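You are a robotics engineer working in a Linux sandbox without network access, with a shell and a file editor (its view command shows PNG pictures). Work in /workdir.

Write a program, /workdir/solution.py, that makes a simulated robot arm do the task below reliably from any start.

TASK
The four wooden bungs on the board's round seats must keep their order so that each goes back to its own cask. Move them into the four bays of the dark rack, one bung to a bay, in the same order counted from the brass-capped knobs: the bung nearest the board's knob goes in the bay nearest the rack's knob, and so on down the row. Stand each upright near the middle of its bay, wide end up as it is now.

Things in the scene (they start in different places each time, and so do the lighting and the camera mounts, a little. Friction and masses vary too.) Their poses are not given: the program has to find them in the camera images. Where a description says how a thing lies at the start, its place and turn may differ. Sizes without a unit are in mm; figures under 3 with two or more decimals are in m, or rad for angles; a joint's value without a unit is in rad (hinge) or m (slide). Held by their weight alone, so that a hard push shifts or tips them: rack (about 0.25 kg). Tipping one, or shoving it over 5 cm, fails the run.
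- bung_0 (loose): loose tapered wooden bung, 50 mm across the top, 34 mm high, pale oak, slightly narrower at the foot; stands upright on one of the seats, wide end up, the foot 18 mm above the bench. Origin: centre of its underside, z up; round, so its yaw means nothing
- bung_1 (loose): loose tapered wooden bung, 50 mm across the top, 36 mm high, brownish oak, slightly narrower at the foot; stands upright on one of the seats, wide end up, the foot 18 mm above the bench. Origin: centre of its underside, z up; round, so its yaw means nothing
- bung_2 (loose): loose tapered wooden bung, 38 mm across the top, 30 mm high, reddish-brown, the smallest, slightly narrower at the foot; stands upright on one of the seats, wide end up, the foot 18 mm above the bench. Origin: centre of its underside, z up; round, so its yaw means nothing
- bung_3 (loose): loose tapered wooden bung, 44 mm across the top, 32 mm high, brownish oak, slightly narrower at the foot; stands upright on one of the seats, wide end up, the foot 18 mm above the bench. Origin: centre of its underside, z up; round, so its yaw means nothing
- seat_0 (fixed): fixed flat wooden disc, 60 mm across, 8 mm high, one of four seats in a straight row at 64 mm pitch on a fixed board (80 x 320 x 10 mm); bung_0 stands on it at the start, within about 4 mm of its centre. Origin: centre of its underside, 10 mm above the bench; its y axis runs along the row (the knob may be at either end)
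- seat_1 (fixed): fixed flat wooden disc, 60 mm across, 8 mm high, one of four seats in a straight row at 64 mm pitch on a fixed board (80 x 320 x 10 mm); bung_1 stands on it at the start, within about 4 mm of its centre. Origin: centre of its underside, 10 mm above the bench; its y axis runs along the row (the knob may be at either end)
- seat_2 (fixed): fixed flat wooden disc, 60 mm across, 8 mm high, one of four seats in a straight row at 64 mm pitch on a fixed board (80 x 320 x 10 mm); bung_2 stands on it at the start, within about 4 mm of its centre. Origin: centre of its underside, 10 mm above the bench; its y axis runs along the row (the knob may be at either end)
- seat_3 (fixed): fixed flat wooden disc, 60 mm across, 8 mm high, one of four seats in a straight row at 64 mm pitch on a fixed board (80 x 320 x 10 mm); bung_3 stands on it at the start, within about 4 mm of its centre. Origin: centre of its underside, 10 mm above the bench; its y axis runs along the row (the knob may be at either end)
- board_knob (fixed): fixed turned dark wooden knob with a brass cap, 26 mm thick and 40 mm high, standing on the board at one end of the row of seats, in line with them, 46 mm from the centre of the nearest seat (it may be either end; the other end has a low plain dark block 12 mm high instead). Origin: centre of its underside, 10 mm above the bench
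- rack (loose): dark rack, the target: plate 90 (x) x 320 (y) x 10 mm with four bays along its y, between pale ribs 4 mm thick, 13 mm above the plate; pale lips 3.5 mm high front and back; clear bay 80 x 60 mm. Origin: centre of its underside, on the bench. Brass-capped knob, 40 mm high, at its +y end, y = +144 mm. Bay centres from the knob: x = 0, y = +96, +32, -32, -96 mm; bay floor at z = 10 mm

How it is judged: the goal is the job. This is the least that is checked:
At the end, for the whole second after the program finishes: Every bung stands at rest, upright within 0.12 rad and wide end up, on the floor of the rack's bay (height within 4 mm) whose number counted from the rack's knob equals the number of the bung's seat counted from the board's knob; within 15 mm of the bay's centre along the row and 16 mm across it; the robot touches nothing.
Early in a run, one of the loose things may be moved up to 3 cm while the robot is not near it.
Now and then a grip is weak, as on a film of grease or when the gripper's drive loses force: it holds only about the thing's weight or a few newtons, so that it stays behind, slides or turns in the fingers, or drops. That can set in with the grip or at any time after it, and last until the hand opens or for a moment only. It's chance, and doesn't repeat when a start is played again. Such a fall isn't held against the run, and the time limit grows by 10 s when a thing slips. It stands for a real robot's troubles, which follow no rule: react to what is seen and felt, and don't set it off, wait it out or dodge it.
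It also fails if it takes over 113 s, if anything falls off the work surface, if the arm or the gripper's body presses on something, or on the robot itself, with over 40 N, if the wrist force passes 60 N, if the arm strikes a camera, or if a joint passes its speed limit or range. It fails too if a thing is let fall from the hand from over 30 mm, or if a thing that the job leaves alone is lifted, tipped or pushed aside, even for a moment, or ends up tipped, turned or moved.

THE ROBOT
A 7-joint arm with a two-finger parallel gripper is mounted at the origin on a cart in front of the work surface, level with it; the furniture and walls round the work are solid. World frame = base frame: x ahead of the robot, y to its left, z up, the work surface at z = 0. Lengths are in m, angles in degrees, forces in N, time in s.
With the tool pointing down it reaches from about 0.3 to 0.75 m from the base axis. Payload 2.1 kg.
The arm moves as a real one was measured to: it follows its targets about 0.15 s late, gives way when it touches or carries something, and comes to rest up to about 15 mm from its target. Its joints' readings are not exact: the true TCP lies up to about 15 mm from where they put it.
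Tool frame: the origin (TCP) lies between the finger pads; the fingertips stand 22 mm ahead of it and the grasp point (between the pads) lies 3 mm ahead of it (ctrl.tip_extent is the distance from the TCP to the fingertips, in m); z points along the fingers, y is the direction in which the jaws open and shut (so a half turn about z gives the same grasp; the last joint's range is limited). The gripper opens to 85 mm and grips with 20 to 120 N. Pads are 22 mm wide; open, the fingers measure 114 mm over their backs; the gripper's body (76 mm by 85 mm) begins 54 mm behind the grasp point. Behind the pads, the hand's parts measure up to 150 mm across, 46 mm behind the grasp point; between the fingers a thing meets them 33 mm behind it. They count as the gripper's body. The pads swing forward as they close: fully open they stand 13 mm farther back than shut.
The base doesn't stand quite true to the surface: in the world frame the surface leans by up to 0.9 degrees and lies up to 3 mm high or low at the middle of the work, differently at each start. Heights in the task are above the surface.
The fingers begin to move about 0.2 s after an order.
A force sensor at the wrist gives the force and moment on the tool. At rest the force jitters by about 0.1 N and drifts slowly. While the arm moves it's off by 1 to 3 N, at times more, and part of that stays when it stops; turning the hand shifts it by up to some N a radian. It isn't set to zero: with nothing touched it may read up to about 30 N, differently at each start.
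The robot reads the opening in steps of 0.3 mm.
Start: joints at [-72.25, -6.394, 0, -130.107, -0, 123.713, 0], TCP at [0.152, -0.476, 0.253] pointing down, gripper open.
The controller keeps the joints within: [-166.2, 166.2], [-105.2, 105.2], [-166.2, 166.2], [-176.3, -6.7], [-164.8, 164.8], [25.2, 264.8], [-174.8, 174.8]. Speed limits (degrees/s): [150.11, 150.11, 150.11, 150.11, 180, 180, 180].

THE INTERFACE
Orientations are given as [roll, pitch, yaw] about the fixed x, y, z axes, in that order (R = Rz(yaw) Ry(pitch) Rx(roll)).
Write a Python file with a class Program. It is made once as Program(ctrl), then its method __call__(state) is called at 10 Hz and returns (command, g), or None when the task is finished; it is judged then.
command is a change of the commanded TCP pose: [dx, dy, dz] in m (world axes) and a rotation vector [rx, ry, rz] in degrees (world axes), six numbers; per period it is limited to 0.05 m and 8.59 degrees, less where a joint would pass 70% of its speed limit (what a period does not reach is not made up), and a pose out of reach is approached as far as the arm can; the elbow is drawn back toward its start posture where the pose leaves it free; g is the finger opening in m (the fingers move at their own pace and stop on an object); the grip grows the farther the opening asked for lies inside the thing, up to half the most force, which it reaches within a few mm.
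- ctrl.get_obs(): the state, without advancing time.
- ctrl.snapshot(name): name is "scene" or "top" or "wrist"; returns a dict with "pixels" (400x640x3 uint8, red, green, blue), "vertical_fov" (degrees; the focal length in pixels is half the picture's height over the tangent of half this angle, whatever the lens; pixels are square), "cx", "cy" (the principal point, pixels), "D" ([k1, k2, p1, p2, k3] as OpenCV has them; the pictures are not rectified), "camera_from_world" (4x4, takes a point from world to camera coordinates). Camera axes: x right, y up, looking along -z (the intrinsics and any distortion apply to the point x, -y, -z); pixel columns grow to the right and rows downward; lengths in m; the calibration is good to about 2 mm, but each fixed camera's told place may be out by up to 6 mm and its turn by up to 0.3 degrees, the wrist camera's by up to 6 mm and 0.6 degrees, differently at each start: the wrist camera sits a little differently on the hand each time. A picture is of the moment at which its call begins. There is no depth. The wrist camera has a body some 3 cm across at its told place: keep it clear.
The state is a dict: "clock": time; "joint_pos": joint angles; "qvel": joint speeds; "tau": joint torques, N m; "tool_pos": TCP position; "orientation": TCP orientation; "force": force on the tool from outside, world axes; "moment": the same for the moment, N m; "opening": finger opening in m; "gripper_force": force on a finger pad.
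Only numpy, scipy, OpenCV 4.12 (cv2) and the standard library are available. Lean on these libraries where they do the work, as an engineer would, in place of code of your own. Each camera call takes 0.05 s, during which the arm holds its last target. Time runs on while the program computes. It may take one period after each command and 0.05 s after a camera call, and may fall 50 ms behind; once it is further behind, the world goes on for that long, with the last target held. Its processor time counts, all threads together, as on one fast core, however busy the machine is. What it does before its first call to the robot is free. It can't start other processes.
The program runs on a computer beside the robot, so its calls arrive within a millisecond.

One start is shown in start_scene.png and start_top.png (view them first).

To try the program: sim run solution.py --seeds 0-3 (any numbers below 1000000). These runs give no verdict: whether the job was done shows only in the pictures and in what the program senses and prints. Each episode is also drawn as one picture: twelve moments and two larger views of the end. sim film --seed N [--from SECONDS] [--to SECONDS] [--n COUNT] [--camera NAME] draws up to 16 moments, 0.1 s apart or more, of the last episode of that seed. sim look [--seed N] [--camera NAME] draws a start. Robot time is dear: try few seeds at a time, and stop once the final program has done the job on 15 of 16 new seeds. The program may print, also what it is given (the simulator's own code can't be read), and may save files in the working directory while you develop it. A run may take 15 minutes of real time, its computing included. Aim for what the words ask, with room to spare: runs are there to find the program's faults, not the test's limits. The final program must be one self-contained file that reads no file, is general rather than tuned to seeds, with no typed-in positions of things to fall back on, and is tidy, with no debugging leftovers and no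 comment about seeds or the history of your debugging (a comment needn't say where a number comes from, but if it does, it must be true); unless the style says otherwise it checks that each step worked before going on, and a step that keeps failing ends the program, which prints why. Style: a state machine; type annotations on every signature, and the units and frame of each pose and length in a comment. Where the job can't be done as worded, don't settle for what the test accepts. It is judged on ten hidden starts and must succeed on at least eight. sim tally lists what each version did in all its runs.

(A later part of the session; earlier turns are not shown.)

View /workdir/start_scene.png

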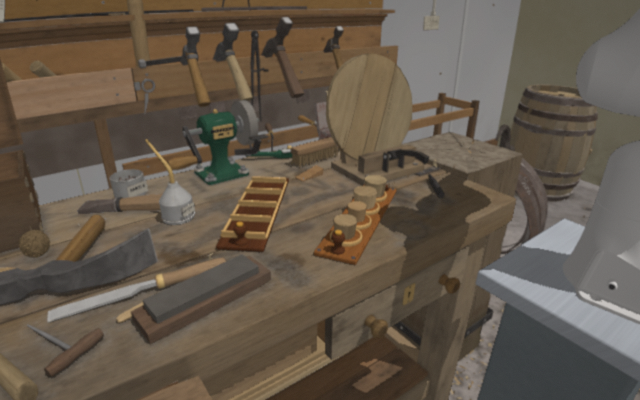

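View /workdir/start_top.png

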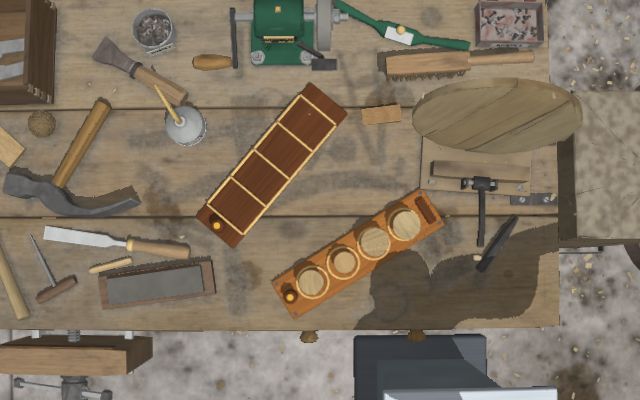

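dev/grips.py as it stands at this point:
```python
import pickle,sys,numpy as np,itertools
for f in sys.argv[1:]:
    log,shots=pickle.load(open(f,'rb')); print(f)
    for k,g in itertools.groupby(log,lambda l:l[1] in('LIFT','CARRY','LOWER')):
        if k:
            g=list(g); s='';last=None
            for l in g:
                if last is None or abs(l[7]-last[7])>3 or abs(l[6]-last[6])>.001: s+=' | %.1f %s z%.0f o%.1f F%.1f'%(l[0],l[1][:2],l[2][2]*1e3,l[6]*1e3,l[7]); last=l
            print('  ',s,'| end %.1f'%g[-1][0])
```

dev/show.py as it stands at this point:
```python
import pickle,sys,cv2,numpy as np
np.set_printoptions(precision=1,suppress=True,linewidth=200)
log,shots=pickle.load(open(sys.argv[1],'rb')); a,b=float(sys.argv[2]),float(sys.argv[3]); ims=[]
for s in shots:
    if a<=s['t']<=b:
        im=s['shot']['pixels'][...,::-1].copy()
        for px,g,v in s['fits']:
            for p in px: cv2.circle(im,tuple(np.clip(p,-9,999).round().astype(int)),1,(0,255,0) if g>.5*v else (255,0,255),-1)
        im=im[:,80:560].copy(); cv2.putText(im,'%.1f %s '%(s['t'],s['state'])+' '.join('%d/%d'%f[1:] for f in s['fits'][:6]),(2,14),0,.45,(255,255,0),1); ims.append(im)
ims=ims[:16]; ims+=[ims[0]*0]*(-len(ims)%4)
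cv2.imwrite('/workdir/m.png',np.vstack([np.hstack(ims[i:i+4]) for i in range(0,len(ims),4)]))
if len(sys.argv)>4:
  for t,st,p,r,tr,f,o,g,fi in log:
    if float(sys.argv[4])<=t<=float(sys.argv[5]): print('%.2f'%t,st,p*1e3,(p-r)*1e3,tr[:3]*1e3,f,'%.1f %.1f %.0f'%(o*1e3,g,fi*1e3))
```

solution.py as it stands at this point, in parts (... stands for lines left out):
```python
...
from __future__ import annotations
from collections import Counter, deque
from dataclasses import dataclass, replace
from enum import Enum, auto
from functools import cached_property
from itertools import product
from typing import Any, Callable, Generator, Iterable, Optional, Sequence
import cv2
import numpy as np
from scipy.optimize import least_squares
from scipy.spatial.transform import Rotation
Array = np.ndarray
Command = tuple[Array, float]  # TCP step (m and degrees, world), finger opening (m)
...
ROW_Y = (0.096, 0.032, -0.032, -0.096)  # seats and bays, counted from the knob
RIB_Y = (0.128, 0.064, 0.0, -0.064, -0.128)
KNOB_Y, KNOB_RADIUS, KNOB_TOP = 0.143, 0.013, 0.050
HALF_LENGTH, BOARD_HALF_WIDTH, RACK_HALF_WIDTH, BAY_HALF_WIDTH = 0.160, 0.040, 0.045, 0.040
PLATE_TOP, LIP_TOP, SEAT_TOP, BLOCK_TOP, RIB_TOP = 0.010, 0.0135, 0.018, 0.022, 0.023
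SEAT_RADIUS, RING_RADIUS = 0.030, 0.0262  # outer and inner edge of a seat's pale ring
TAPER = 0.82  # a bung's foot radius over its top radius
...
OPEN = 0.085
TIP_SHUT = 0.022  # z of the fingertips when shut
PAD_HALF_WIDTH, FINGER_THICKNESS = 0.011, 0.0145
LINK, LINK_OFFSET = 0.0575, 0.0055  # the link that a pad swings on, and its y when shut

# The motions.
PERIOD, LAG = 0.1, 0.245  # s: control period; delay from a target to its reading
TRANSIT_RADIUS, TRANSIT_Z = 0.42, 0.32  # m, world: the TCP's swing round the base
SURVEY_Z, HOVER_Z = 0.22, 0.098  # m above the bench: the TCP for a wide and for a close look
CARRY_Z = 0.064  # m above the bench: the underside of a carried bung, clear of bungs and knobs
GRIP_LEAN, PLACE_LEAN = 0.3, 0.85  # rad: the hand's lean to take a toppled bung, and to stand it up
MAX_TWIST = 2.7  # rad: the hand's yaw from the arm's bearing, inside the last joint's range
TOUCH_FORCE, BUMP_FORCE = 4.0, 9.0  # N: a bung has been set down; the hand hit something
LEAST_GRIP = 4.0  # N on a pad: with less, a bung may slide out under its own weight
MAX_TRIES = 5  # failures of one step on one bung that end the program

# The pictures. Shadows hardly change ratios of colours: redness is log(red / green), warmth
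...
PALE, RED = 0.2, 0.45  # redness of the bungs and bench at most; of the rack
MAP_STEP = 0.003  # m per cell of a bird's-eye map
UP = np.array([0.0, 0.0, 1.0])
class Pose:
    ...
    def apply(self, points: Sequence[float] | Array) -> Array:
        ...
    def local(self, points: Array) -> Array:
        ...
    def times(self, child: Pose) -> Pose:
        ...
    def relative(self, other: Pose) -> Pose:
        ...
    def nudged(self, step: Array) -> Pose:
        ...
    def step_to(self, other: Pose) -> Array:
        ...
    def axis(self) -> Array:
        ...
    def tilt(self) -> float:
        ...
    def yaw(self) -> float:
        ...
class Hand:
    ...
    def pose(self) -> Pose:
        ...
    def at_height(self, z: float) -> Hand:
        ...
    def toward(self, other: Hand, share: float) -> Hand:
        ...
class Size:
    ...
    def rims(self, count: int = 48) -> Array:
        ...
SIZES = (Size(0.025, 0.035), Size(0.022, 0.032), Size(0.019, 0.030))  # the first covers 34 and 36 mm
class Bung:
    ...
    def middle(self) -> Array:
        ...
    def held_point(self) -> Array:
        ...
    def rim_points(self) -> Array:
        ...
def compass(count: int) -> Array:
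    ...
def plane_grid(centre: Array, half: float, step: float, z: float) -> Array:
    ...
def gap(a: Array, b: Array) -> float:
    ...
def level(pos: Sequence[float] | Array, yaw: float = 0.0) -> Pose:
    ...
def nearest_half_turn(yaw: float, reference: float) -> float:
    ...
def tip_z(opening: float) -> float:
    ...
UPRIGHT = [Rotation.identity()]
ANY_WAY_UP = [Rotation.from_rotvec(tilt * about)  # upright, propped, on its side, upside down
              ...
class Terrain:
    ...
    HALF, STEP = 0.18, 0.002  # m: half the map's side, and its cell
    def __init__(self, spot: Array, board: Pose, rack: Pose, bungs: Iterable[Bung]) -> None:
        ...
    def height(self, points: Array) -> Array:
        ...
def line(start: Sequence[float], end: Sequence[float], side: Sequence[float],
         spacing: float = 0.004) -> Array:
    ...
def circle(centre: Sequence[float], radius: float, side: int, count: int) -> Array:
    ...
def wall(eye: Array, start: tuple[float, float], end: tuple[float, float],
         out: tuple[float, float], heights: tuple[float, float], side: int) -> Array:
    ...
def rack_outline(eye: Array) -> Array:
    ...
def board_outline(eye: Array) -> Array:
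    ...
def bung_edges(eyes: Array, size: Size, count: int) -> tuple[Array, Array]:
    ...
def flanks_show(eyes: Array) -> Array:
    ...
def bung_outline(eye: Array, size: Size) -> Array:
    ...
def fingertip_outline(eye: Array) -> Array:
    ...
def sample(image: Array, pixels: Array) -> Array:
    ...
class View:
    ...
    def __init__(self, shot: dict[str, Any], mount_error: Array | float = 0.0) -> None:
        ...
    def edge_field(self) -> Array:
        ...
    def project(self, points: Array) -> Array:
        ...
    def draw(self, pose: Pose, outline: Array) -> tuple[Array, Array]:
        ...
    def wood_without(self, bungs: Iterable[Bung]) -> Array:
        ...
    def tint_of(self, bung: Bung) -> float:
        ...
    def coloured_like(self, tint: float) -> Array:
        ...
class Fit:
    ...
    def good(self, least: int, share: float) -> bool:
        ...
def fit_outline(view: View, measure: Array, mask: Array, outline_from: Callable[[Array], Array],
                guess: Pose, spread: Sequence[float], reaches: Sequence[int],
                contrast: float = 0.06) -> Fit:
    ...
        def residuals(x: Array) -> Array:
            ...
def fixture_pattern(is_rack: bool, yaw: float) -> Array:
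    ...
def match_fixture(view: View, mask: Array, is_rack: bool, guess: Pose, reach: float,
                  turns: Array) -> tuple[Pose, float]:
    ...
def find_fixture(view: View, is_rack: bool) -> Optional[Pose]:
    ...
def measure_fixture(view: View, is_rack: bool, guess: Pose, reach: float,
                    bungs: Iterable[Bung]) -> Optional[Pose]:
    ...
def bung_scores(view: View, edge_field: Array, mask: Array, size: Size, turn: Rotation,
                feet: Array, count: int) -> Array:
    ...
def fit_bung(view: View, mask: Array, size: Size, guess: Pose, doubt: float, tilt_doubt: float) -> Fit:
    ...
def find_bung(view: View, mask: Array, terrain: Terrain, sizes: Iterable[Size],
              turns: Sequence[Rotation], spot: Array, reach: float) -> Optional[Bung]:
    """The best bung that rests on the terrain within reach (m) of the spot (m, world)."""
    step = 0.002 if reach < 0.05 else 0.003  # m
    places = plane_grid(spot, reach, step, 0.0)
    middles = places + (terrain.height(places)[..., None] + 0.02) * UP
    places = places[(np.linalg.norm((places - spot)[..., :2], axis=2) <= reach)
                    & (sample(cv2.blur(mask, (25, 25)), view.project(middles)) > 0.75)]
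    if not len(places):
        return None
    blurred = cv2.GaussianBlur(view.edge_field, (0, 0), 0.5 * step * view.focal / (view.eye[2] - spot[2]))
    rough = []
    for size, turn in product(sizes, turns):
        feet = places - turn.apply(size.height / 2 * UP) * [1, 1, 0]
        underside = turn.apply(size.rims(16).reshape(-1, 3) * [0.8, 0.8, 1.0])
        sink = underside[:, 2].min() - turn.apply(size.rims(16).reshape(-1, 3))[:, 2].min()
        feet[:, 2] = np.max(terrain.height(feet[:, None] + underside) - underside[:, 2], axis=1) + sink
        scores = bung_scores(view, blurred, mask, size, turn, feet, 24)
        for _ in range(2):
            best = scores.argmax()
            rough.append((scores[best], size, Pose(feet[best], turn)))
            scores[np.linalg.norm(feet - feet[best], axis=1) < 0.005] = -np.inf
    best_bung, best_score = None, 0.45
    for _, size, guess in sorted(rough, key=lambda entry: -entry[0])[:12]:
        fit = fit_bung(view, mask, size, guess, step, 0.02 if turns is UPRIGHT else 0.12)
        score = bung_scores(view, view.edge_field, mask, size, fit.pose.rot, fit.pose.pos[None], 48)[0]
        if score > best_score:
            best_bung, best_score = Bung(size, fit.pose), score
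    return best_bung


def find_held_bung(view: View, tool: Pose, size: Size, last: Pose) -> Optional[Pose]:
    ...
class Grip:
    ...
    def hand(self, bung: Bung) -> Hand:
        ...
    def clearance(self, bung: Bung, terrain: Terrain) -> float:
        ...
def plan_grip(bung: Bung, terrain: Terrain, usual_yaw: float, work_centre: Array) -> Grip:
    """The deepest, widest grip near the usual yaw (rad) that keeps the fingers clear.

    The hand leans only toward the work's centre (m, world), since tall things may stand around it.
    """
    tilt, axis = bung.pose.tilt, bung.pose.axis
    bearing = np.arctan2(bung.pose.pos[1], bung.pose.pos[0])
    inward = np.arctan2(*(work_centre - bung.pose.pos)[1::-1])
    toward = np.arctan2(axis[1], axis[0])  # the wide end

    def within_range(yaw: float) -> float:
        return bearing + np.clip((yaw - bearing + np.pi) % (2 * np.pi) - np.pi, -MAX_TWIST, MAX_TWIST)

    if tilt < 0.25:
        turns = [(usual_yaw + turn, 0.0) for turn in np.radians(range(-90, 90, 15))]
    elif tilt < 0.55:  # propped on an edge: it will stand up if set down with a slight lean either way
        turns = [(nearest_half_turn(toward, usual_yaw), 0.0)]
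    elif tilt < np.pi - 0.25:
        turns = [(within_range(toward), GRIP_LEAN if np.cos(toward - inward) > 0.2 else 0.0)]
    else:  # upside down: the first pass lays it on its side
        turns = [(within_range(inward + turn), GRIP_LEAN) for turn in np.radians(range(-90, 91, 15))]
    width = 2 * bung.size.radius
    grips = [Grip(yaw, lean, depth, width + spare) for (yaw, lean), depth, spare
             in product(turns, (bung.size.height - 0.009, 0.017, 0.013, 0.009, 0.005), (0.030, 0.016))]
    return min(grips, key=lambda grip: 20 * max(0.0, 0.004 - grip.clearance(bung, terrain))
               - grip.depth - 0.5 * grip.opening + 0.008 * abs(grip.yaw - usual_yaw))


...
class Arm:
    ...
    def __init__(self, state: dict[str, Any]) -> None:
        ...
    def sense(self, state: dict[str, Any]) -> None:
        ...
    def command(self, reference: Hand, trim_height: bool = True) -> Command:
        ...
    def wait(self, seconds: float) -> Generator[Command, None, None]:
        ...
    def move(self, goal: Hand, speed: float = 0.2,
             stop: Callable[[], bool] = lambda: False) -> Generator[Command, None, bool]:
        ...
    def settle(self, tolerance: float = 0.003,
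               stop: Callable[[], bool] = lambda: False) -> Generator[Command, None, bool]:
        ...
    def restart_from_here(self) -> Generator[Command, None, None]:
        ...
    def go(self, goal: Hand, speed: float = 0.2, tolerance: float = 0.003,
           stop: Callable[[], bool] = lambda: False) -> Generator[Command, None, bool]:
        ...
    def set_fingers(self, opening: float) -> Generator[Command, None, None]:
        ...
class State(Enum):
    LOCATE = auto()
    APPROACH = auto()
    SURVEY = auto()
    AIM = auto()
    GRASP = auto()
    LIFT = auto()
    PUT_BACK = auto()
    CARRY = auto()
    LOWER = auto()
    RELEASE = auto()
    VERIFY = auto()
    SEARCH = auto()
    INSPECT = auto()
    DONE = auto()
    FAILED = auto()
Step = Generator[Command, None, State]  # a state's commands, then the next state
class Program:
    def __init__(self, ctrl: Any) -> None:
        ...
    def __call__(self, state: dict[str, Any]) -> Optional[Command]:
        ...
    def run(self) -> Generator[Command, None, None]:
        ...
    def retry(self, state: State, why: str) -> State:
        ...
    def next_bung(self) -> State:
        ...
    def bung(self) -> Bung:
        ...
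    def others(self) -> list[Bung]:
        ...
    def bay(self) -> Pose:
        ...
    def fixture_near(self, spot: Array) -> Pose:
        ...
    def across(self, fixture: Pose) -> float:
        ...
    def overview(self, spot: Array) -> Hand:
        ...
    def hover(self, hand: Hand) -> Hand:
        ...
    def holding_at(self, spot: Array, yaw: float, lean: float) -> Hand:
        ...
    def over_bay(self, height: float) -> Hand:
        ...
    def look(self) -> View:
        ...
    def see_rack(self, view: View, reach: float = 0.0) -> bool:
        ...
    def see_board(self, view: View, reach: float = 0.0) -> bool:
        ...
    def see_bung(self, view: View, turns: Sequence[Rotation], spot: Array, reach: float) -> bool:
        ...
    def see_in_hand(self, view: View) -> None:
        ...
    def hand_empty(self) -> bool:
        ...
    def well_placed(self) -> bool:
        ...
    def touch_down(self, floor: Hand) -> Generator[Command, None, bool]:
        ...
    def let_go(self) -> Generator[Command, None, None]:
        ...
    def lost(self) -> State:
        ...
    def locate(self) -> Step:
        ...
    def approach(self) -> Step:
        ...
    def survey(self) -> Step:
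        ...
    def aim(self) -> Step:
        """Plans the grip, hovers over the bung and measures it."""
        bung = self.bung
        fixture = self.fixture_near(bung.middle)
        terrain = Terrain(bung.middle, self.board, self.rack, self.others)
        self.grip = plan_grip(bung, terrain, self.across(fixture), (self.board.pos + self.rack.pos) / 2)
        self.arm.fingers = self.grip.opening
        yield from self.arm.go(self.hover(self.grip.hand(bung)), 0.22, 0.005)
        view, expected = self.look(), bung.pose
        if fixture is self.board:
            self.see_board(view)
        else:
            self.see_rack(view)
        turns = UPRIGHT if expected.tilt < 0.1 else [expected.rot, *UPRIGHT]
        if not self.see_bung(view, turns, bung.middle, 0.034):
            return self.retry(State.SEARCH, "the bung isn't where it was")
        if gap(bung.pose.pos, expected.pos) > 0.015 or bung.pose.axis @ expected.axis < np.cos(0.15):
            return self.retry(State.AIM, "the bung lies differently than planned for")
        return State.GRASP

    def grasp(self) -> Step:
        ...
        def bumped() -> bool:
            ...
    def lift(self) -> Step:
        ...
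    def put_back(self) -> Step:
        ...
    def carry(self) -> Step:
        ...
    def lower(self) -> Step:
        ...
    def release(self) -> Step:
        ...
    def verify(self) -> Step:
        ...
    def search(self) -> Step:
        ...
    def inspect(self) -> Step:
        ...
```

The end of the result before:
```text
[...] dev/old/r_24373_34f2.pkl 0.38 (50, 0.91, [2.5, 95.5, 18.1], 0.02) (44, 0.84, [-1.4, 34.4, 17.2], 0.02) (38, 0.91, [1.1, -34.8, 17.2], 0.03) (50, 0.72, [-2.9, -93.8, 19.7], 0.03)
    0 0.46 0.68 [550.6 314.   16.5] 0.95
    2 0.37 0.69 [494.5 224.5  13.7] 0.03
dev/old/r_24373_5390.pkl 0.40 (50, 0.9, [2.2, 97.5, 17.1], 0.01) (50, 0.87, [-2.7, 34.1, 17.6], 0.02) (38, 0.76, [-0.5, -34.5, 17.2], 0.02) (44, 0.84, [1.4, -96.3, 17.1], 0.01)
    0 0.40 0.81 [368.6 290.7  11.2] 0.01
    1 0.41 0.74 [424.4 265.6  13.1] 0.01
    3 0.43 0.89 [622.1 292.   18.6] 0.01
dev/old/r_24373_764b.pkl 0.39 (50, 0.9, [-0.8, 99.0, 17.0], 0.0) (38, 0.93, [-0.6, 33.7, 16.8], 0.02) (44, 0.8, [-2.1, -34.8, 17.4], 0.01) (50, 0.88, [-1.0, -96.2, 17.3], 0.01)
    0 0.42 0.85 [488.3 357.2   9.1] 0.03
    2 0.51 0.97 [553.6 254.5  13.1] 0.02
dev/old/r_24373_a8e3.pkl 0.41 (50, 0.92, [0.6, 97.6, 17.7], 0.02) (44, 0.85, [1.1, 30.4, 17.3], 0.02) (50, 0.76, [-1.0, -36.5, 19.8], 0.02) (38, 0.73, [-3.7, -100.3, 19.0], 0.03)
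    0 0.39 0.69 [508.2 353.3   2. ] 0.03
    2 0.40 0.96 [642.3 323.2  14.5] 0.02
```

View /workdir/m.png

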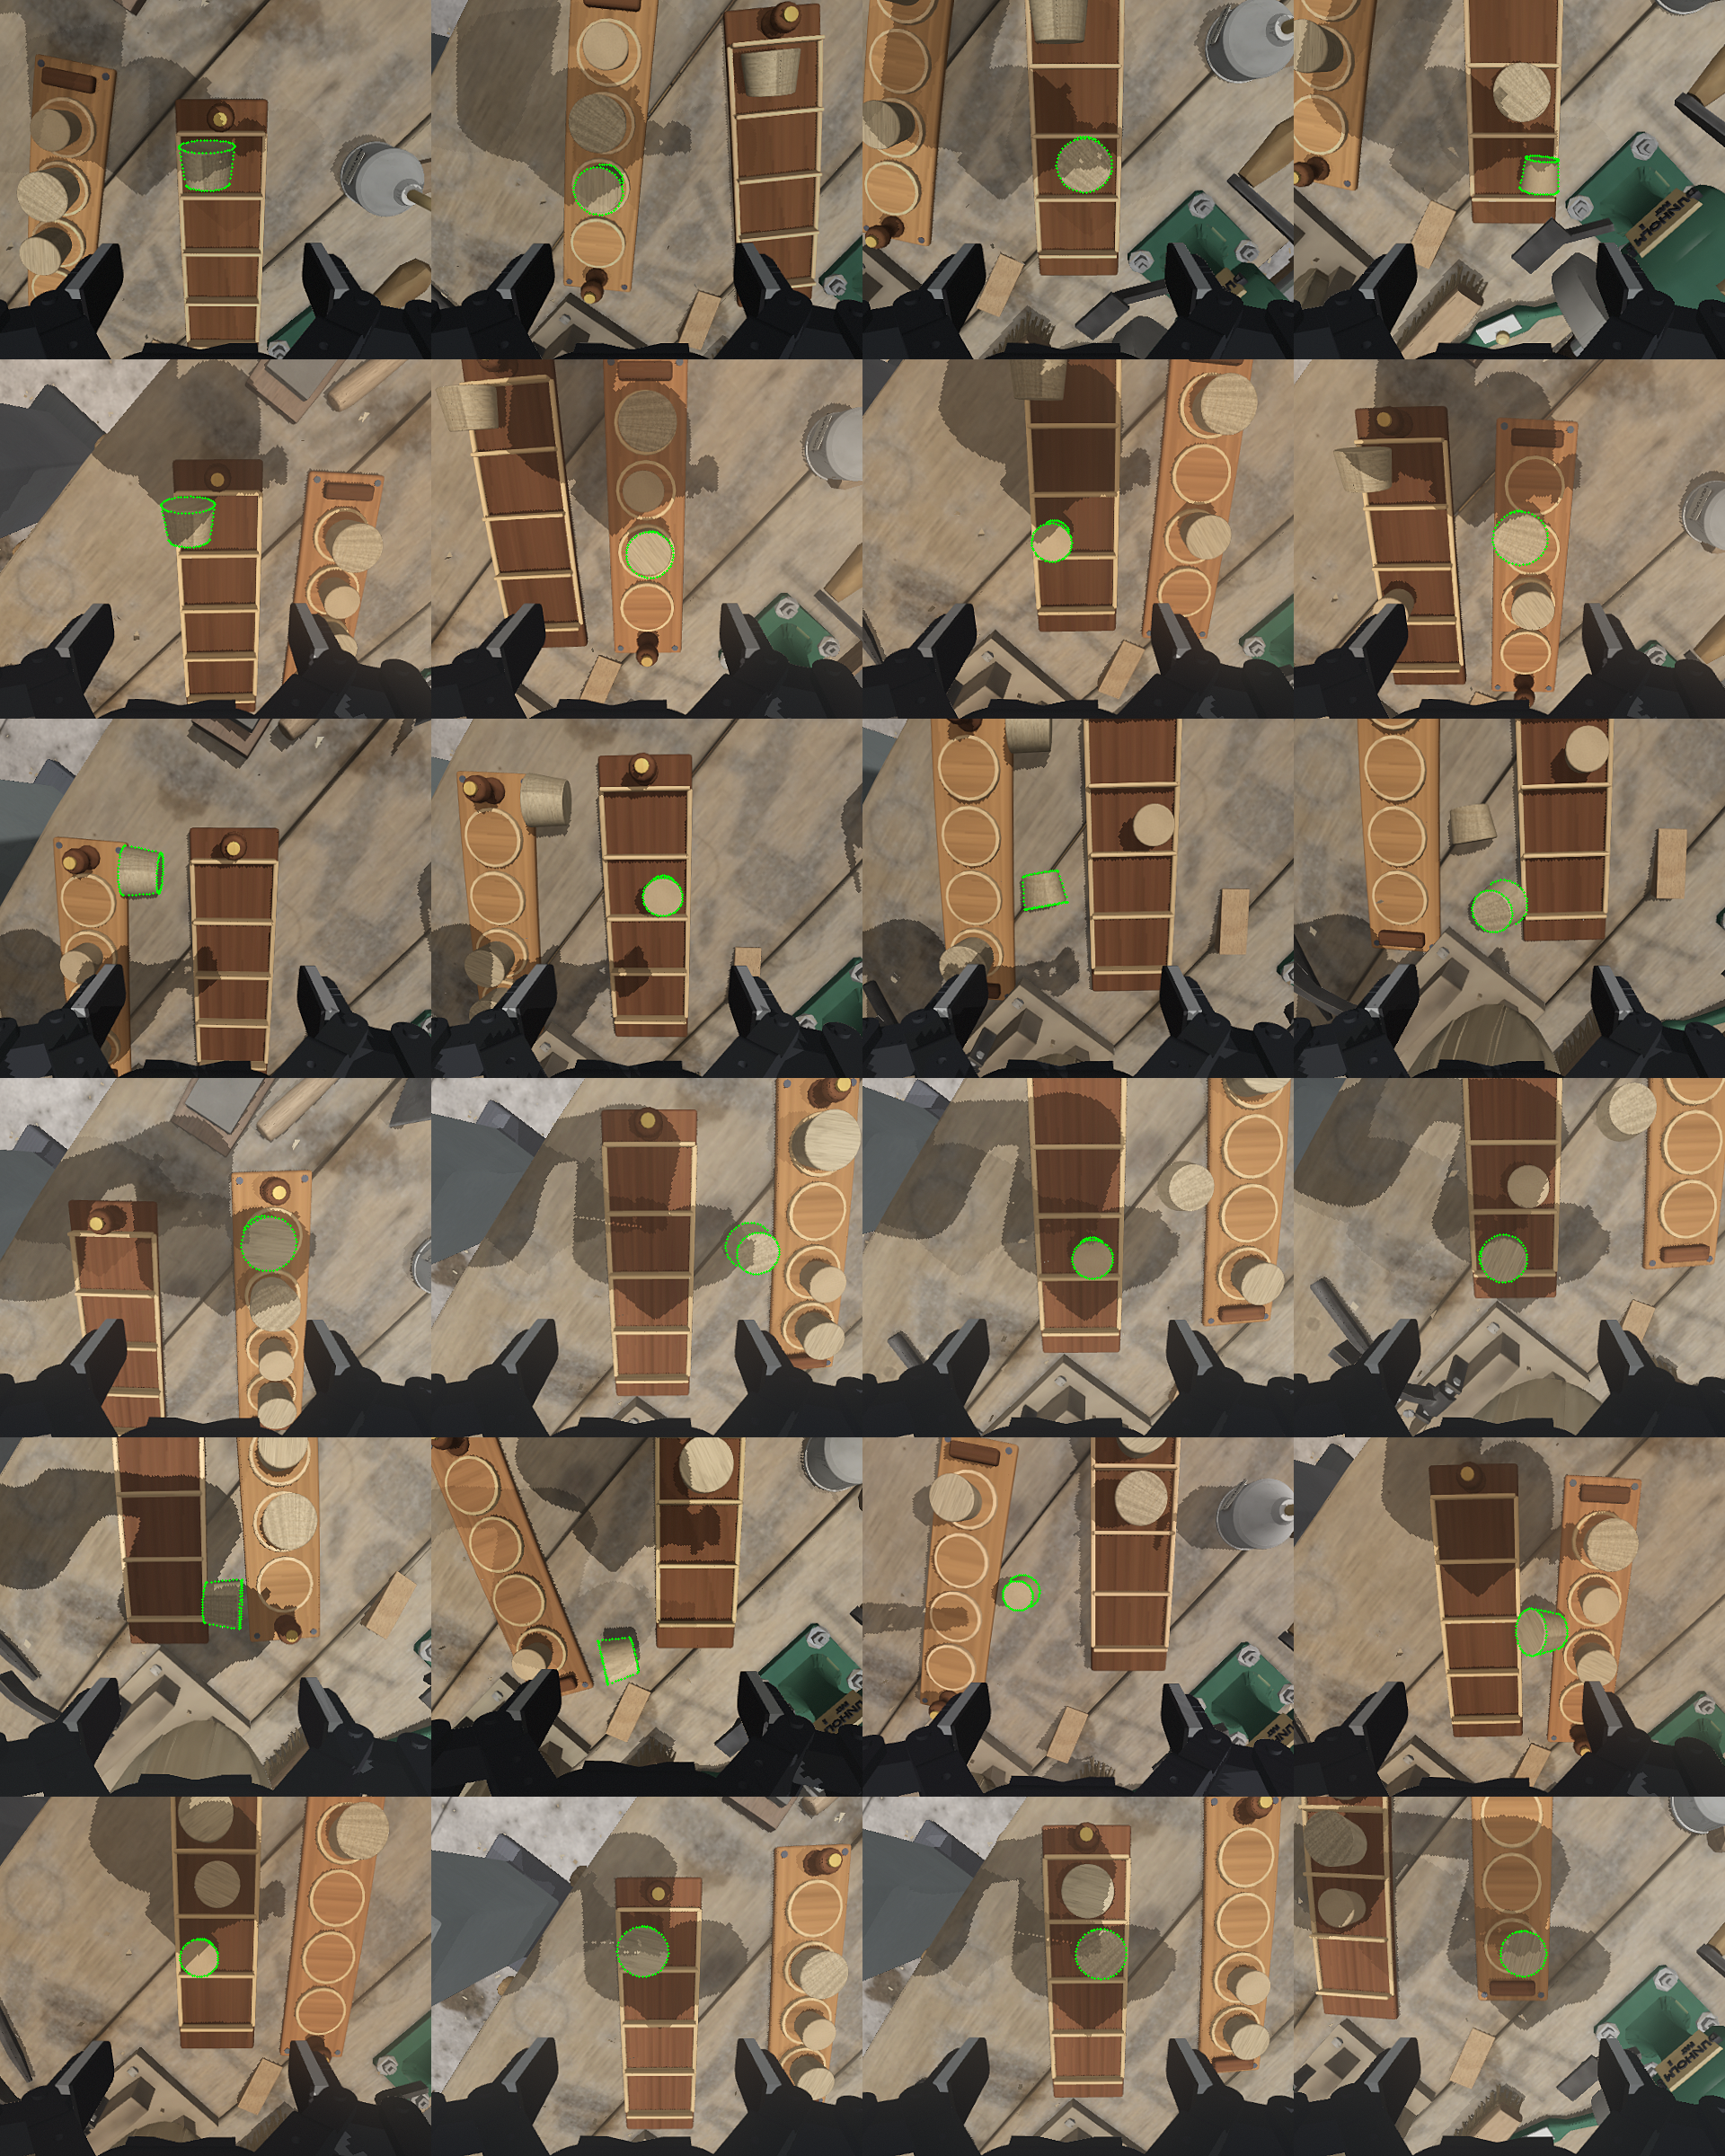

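```bash
cd /workdir; python3 - <<'E'
s=open('solution.py').read()
def rep(a,b,n=1):
    global s
    assert s.count(a)==n,(a,s.count(a)); s=s.replace(a,b)
def between(a,b,new):
    global s
    i=s.index(a); j=s.index(b,i); s=s[:i]+new+s[j:]
rep("0.3, 0.85  #","0.35, 0.8  #")
rep("None, 0.45\n","None, 0.4\n")
between("        turns = UPRIGHT if expected","            return self.retry(State.SEARCH, \"the bung isn't where",'''        if not (expected.tilt < 0.1 and self.see_bung(view, UPRIGHT, bung.middle, 0.034)
                or self.see_bung(view, ANY_WAY_UP, bung.middle, 0.045)):
''')
between("    width = 2 * bung.size.radius\n    grips","    return min(grips",'''    depths = [0.013, 0.009, 0.005]  # m; a shallow grip keeps a leaning hand and its camera high
    if tilt < 0.55:
        depths += [bung.size.height - 0.009, 0.017]
    grips = [Grip(yaw, lean, depth, 2 * bung.size.radius + spare)
             for (yaw, lean), depth, spare in product(turns, depths, (0.030, 0.016))]
''')
open('solution.py','w').write(s)
E
cat solution.py dev/hook.py dev/topple.py > devsol.py; sim run devsol.py --seeds 3,4,17,31
```

```text
seed 3: ran (71.76 s, 4.51 s of it while the program computed)
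  peaks (forces smoothed over 0.04 s; joint_speed as a share of its limit): {'wrist_N': 6.72, 'joint_speed': 0.52}
  printed:
    13.6 s, CARRY, bung 1: the bung slipped out of the fingers
      17.6 regrip tilt 0.46 [445.7 266.6   9.2] yaw 44 lean 20 depth 13 open 80
    70.2 s: all four bungs stand in their bays
    dev/r_24833_c7e6.pkl
    mount [-0.7  1.6 -3.3] final [(50, [1.2, -0.8, -1.2]), (50, [0.8, 0.9, -1.1]), (44, [1.0, 0.2, -0.2]), (38, [0.5, -0.9, -0.8])] DONE
seed 4: ran (87.93 s, 5.48 s of it while the program computed)
  peaks (forces smoothed over 0.04 s; joint_speed as a share of its limit): {'wrist_N': 7.06, 'joint_speed': 0.42}
  printed:
    40.7 s, CARRY, bung 3: the bung slipped out of the fingers
      44.5 regrip tilt 1.58 [485.8 245.8  19. ] yaw -129 lean 0 depth 5 open 68
    57.4 s, VERIFY, bung 3: the bung isn't upright in its bay
      60.4 regrip tilt 0.33 [593.3 284.9  20.1] yaw -45 lean 0 depth 17 open 68
    86.3 s: all four bungs stand in their bays
    dev/r_24833_7f4b.pkl
    mount [-0.9 -1.1  3.7] final [(50, [1.8, -1.4, -1.5]), (50, [0.4, 1.3, -1.2]), (38, [0.3, 2.3, -0.6]), (44, [1.4, -0.8, -0.4])] DONE
seed 17: ran (87.87 s, 5.37 s of it while the program computed)
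  peaks (forces smoothed over 0.04 s; joint_speed as a share of its limit): {'wrist_N': 7.0, 'joint_speed': 0.37}
  printed:
    17.2 s, LOWER, bung 1: the bung touched down above the bay's floor
    31.1 s, CARRY, bung 2: the bung slipped out of the fingers
      35.3 regrip tilt 1.47 [576.4 235.8  25.6] yaw -133 lean 20 depth 13 open 80
    40.4 s, LIFT, bung 2: the bung has slid toward the fingertips
      44.8 regrip tilt 1.48 [573.2 226.   24.3] yaw -132 lean 20 depth 13 open 80
    86.3 s: all four bungs stand in their bays
    dev/r_24833_6f5e.pkl
    mount [-1.8 -1.3 -5.2] final [(50, [0.2, 0.4, -0.9]), (50, [2.1, 6.1, -0.8]), (38, [1.3, -0.7, -1.0]), (44, [1.3, -1.1, -0.2])] DONE
seed 31: ran (87.18 s, 4.48 s of it while the program computed)
  peaks (forces smoothed over 0.04 s; joint_speed as a share of its limit): {'wrist_N': 6.7, 'joint_speed': 0.45}
  printed:
    15.0 s, CARRY, bung 1: the bung slipped out of the fingers
      18.2 regrip tilt 1.48 [392.7 343.1  16.6] yaw -111 lean 0 depth 9 open 74
    31.7 s, VERIFY, bung 1: the bung isn't in the middle of its bay
      32.6 regrip tilt 0.01 [486.9 466.7  13.9] yaw -47 lean 0 depth 17 open 74
    85.6 s: all four bungs stand in their bays
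    dev/r_24833_b7d9.pkl
    mount [ 3.4 -1.6 -1.9] final [(44, [1.4, -0.6, -0.9]), (50, [1.5, 0.5, -0.7]), (50, [1.4, -0.9, -0.0]), (38, [1.8, -0.4, -0.5])] DONE
seed 3 drawn, picture: /workdir/pics/film_24_3.png
seed 4 drawn, picture: /workdir/pics/film_24_4.png
seed 17 drawn, picture: /workdir/pics/film_24_17.png
seed 31 drawn, picture: /workdir/pics/film_24_31.png
4 run
```

```bash
cd /workdir; python3 dev/grips.py dev/r_24833_6f5e.pkl; python3 dev/show.py dev/r_24833_6f5e.pkl 8 56 14 21| tr -s ' '
```

View /workdir/m.png

View /workdir/pics/film_24_17.png

```text
dev/r_24833_6f5e.pkl
    | 11.0 LI z46 o46.4 F61.3 | end 19.9
    | 27.1 LI z49 o46.4 F61.3 | 30.8 CA z108 o59.7 F0.0 | 30.9 CA z109 o73.6 F0.0 | 31.0 CA z109 o84.8 F0.0 | end 31.0
    | 39.0 LI z33 o47.1 F60.5 | end 40.3
    | 48.5 LI z33 o47.5 F60.1 | end 56.0
    | 65.0 LI z48 o35.9 F59.8 | end 70.6
    | 77.9 LI z47 o40.3 F60.4 | end 83.5
14.06 CARRY [504.8 400.1 94. ] [ 4.1 2.6 -1.4] [-2.1 -5.3 6. ] [ 5.9 0.8 -2.9] 46.4 61.3 29
14.16 CARRY [505.1 400.3 95.2] [ 4.4 2.8 -0.2] [-3.2 -6. 6.1] [ 6.3 0.9 -2.5] 46.4 61.3 29
14.26 LOWER [504.5 399.8 95.7] [4. 1.7 3.6] [-4.1 -6.5 6. ] [ 5.9 1. -2.4] 46.4 61.3 29
14.51 LOWER [502.1 397.6 95.9] [ 2.1 -1.7 11.9] [-4.5 -6.4 5. ] [ 6.4 0.8 -2.6] 46.4 61.3 29
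14.61 LOWER [501. 396.9 95. ] [ 1.6 -3.9 20.6] [-4.7 -6. 3.4] [ 6.7 1. -2.1] 46.4 61.3 29
14.71 LOWER [497.4 395.1 91.5] [-1.6 -7.1 25.1] [-4.1 -5. 1.9] [ 5.7 0.9 -1.4] 46.4 61.3 29
14.81 LOWER [492.4 393.4 84.8] [-6.4 -9.2 21.8] [-2.2 -3.3 0.4] [ 5.4 0.7 -2.3] 46.4 61.3 29
14.91 LOWER [489.7 394.5 75.2] [-9.1 -8.2 12.2] [ 0.2 -1.6 -0.9] [ 5.4 0.8 -2.8] 46.4 61.3 29
15.01 LOWER [489.4 396.3 65.4] [-9.4 -6.4 2.4] [ 2.5 -0. -1.1] [ 5.2 0.2 -3.1] 46.4 61.3 29
15.11 LOWER [490.7 397.3 59.6] [-8.1 -5.3 -3.4] [ 4.6 1.3 -0.3] [ 6.2 0.6 -2.8] 46.4 61.3 29
15.21 LOWER [493.5 398.5 59.4] [-5.3 -4.2 -3.7] [5.9 2.3 0.7] [ 5.5 0.7 -3.5] 46.4 61.3 29
15.31 LOWER [496.6 400.1 61.9] [-2.2 -2.6 -1.1] [6.4 3. 0.9] [ 5.7 0.4 -2.6] 46.4 61.3 29
15.41 LOWER [498.6 401.7 64.1] [-0.1 -1. 1. ] [6.5 3.2 0.7] [ 6.2 0.6 -2.3] 46.4 61.3 29
15.51 LOWER [499.3 402.5 64.9] [-1.3 1.4 5.9] [6.3 3.3 0.7] [ 5.9 0.6 -2.6] 46.4 61.3 29
15.73 LOWER [499.2 402.5 64.1] [-1.4 1.5 9. ] [6.6 3. 0.7] [ 5.6 1.3 -2.4] 46.4 61.3 29
15.83 LOWER [498.7 402.1 62.1] [-1.9 1. 11.1] [7.1 2.7 0.7] [ 5.1 2.7 -2.4] 46.4 61.3 29
15.93 LOWER [504.2 396. 59.3] [ 3.5 -5.1 12.2] [6.2 4. 0.7] [ 7.1 0.7 -3.2] 46.4 61.3 29
16.03 LOWER [508.9 390.4 55.4] [ 8.3 -10.7 9.9] [4.1 6.7 0.7] [ 7.1 -1. -2.4] 46.4 61.3 29
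16.13 LOWER [508.3 392.3 52.3] [ 7.6 -8.7 4.7] [2.2 8.9 0.7] [ 6.7 -1.2 4.4] 46.4 61.8 29
16.23 LOWER [504.9 398.4 52.1] [ 4.3 -2.6 1.8] [ 1.1 9.5 -0.8] [ 6.4 0.9 -2.3] 46.4 61.4 29
16.33 LOWER [499.8 403.3 49.2] [-0.8 2.2 -8.1] [ 1.3 8.9 -1.5] [ 5.4 1.1 -2.9] 46.4 61.4 29
16.43 LOWER [498.3 405. 48.2] [ -2.4 4. -18.9] [ 1.9 8. -1.2] [ 5.7 0.8 -2.5] 46.4 61.4 29
16.53 LOWER [500. 406.4 49.9] [ -0.7 5.4 -27.7] [ 2.1 6.6 -0.2] [ 5.6 0.7 -3. ] 46.4 61.4 29
16.63 LOWER [503.4 409.1 55. ] [ 2.8 8. -32.3] [1.4 4.6 1.7] [ 6.5 0.3 -3.6] 46.4 61.4 29
16.73 LOWER [507.1 411.5 64.4] [ 6.5 10.5 -30. ] [-0.2 2. 3.9] [ 6.1 0.8 -3.1] 46.4 61.4 29
16.83 LOWER [509.4 412. 76.9] [ 8.7 10.9 -20.3] [-0.9 1.1 4.4] [ 6.1 1. -2.6] 46.4 61.4 29
16.93 LOWER [509.7 410.5 89.6] [ 9. 9.4 -7.6] [-3.2 -1.2 4.8] [ 6.9 1.4 -1.9] 46.4 61.4 29
17.03 LOWER [508.6 408.5 98.6] [8. 7.5 1.4] [-5.2 -3.1 4.1] [ 6.2 1.1 -1.1] 46.4 61.4 29
17.13 LOWER [506.2 406.3 100.9] [5.6 5.2 3.7] [-6.6 -4.4 3.2] [ 6.5 0.9 -2. ] 46.4 61.4 29
17.23 CARRY [503.4 403.8 98.4] [2.7 2.8 1.2] [-7.2 -5.1 2.9] [ 6.3 0.9 -3. ] 46.4 61.4 29
17.33 CARRY [501. 401.6 95.6] [ 0.4 0.6 -1.6] [-7.3 -5.3 3.3] [ 6.1 0.4 -2.9] 46.4 61.4 29
17.43 LOWER [500.1 400.6 94.4] [-0.6 -0.4 0.8] [-7.2 -5.1 4. ] [ 6. 0.9 -2.9] 46.4 61.4 29
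17.68 LOWER [500.3 400.6 95.2] [-0.3 -0.1 10.3] [-7.1 -5. 3.6] [ 5.7 1.3 -2.3] 46.4 61.4 29
17.77 LOWER [499.8 400.1 94.7] [-0.7 -0.2 20. ] [-6.9 -4.9 2.5] [ 6.8 1.5 -1.6] 46.4 61.4 29
17.88 LOWER [497.3 397.8 91.6] [-3.2 -2.3 25.5] [-6.1 -4.1 1.2] [ 5.9 1.2 -1.3] 46.4 61.4 29
17.98 LOWER [493.3 394.3 84.7] [-7.2 -5.7 22.2] [-4.3 -2.6 -0.1] [ 6.3 1.6 -2.1] 46.4 61.4 29
18.07 LOWER [491.1 392.3 74.7] [-9.4 -7.6 12.2] [-1.9 -0.6 -1.3] [ 6.2 0.4 -2. ] 46.4 61.4 29
18.18 LOWER [491.3 392.4 64.7] [-9.2 -7.6 2.2] [ 0.4 1.3 -1.4] [ 6.3 -0.1 -2.9] 46.4 61.4 29
18.27 LOWER [492.4 393.3 59. ] [-8.1 -6.6 -3.5] [ 2.4 3. -0.6] [ 6.1 0.5 -3.2] 46.4 61.4 29
18.38 LOWER [494.8 395.3 59. ] [-5.7 -4.7 -3.5] [3.8 4.1 0.3] [ 6. 1. -3.3] 46.4 61.4 29
18.48 LOWER [497.7 397.6 61.7] [-2.8 -2.4 -0.8] [4.5 4.7 0.5] [ 6.1 0.7 -2.4] 46.4 61.4 29
18.57 LOWER [499.8 399.4 63.9] [-0.7 -0.6 1.4] [4.7 4.9 0.1] [ 6.1 0.9 -2. ] 46.4 61.4 29
18.68 LOWER [500.6 400.2 64.6] [0.1 0.3 2.1] [ 4.7 4.8 -0.4] [ 5.9 0.7 -1.9] 46.4 61.4 29
18.77 LOWER [500.7 400.5 64.1] [1.1 0.1 5.6] [ 4.6 4.7 -0.4] [ 5.6 0.9 -2.1] 46.4 61.4 29
18.99 LOWER [500.5 400.3 62.5] [ 0.9 -0.1 8. ] [ 4.5 4.7 -0.4] [ 6.1 0.9 -2.4] 46.4 61.4 29
19.09 LOWER [500.1 400.3 61.4] [ 0.5 -0.1 10.9] [ 4.4 4.7 -0.4] [ 6.1 0.6 -2.4] 46.4 61.4 29
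19.19 LOWER [499.5 400.6 58.2] [-0.1 0.3 11.7] [ 4.4 4.6 -0.4] [ 6.5 0.8 -2.1] 46.4 61.4 29
19.29 LOWER [499.1 400.8 53.4] [-0.4 0.4 8.4] [ 4.5 4.5 -0.4] [ 5.6 1. -1.9] 46.4 61.4 29
19.39 LOWER [499.1 400.8 48.4] [-0.5 0.4 4.9] [ 4.6 4.4 -0.4] [ 5.9 1. -2.2] 46.4 61.4 29
19.49 LOWER [499.4 400.7 44.8] [-0.2 0.3 2.8] [ 4.7 4.3 -0.4] [ 6. 0.9 -2.8] 46.4 61.4 29
19.59 LOWER [499.7 400.7 43.2] [0.2 0.3 2.7] [ 4.6 4.2 -0.4] [ 6. 0.5 -2.5] 46.4 61.4 29
19.69 LOWER [500. 400.7 42.6] [0.4 0.4 3.6] [ 4.5 4.2 -0.4] [ 6.1 0.8 -2.2] 46.4 61.4 29
19.79 LOWER [500.1 400.8 41.9] [0.5 0.4 4.4] [ 4.4 4.1 -0.4] [ 6.1 0.8 -2.4] 46.4 61.4 29
19.89 LOWER [500. 400.8 40.6] [0.5 0.4 1.1] [ 4.3 4. -0.4] [4.6 0.3 2.3] 46.4 62.0 29
19.99 RELEASE [500.2 401. 40.6] [0.6 0.7 1.1] [ 4.1 3.8 -0.4] [ 5.5 0.4 -0.2] 46.4 61.5 80
20.09 RELEASE [500.3 401.1 40.6] [0.7 0.7 1.1] [ 3.9 3.6 -0.4] [ 5.5 0.3 -0.5] 46.4 61.5 80
20.19 RELEASE [500.3 401.1 40.6] [0.7 0.7 1.1] [ 3.8 3.4 -0.4] [ 5.6 0.6 -0.4] 46.4 61.5 80
20.29 RELEASE [500.3 400.9 40.4] [0.7 0.6 0.9] [ 3.6 3.3 -0.4] [ 6.1 0.8 -1.9] 59.7 0.0 80
20.39 RELEASE [500.3 400.8 40.2] [0.8 0.4 0.7] [ 3.4 3.2 -0.4] [ 5.9 0.8 -1.9] 73.6 0.0 80
20.49 RELEASE [500.4 400.7 40.2] [0.8 0.4 0.7] [ 3.2 3.1 -0.4] [ 6. 0.7 -2.1] 80.0 0.0 80
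20.59 RELEASE [500.4 400.7 40.2] [ 0.8 0.4 -2.1] [ 3. 3. -0.6] [ 6. 0.7 -2. ] 80.0 0.0 80
20.69 RELEASE [500.3 400.8 40.2] [ 0.7 0.4 -9.6] [ 2.8 2.9 -0.7] [ 6. 0.9 -2. ] 80.0 0.0 80
20.79 RELEASE [500.3 400.9 40.2] [ 0.8 0.5 -20. ] [ 2.6 2.8 -0.5] [ 5.9 0.9 -1.8] 80.0 0.0 80
20.89 RELEASE [501.1 401.5 41.3] [ 1.5 1.2 -30.9] [2.2 2.5 0.8] [ 5.8 0.1 -2.6] 80.0 0.0 80
20.99 RELEASE [503.7 403.5 47.3] [ 4.1 3.2 -37. ] [1.2 1.7 2.8] [ 5.8 -0.3 -2.8] 80.0 0.0 80
```

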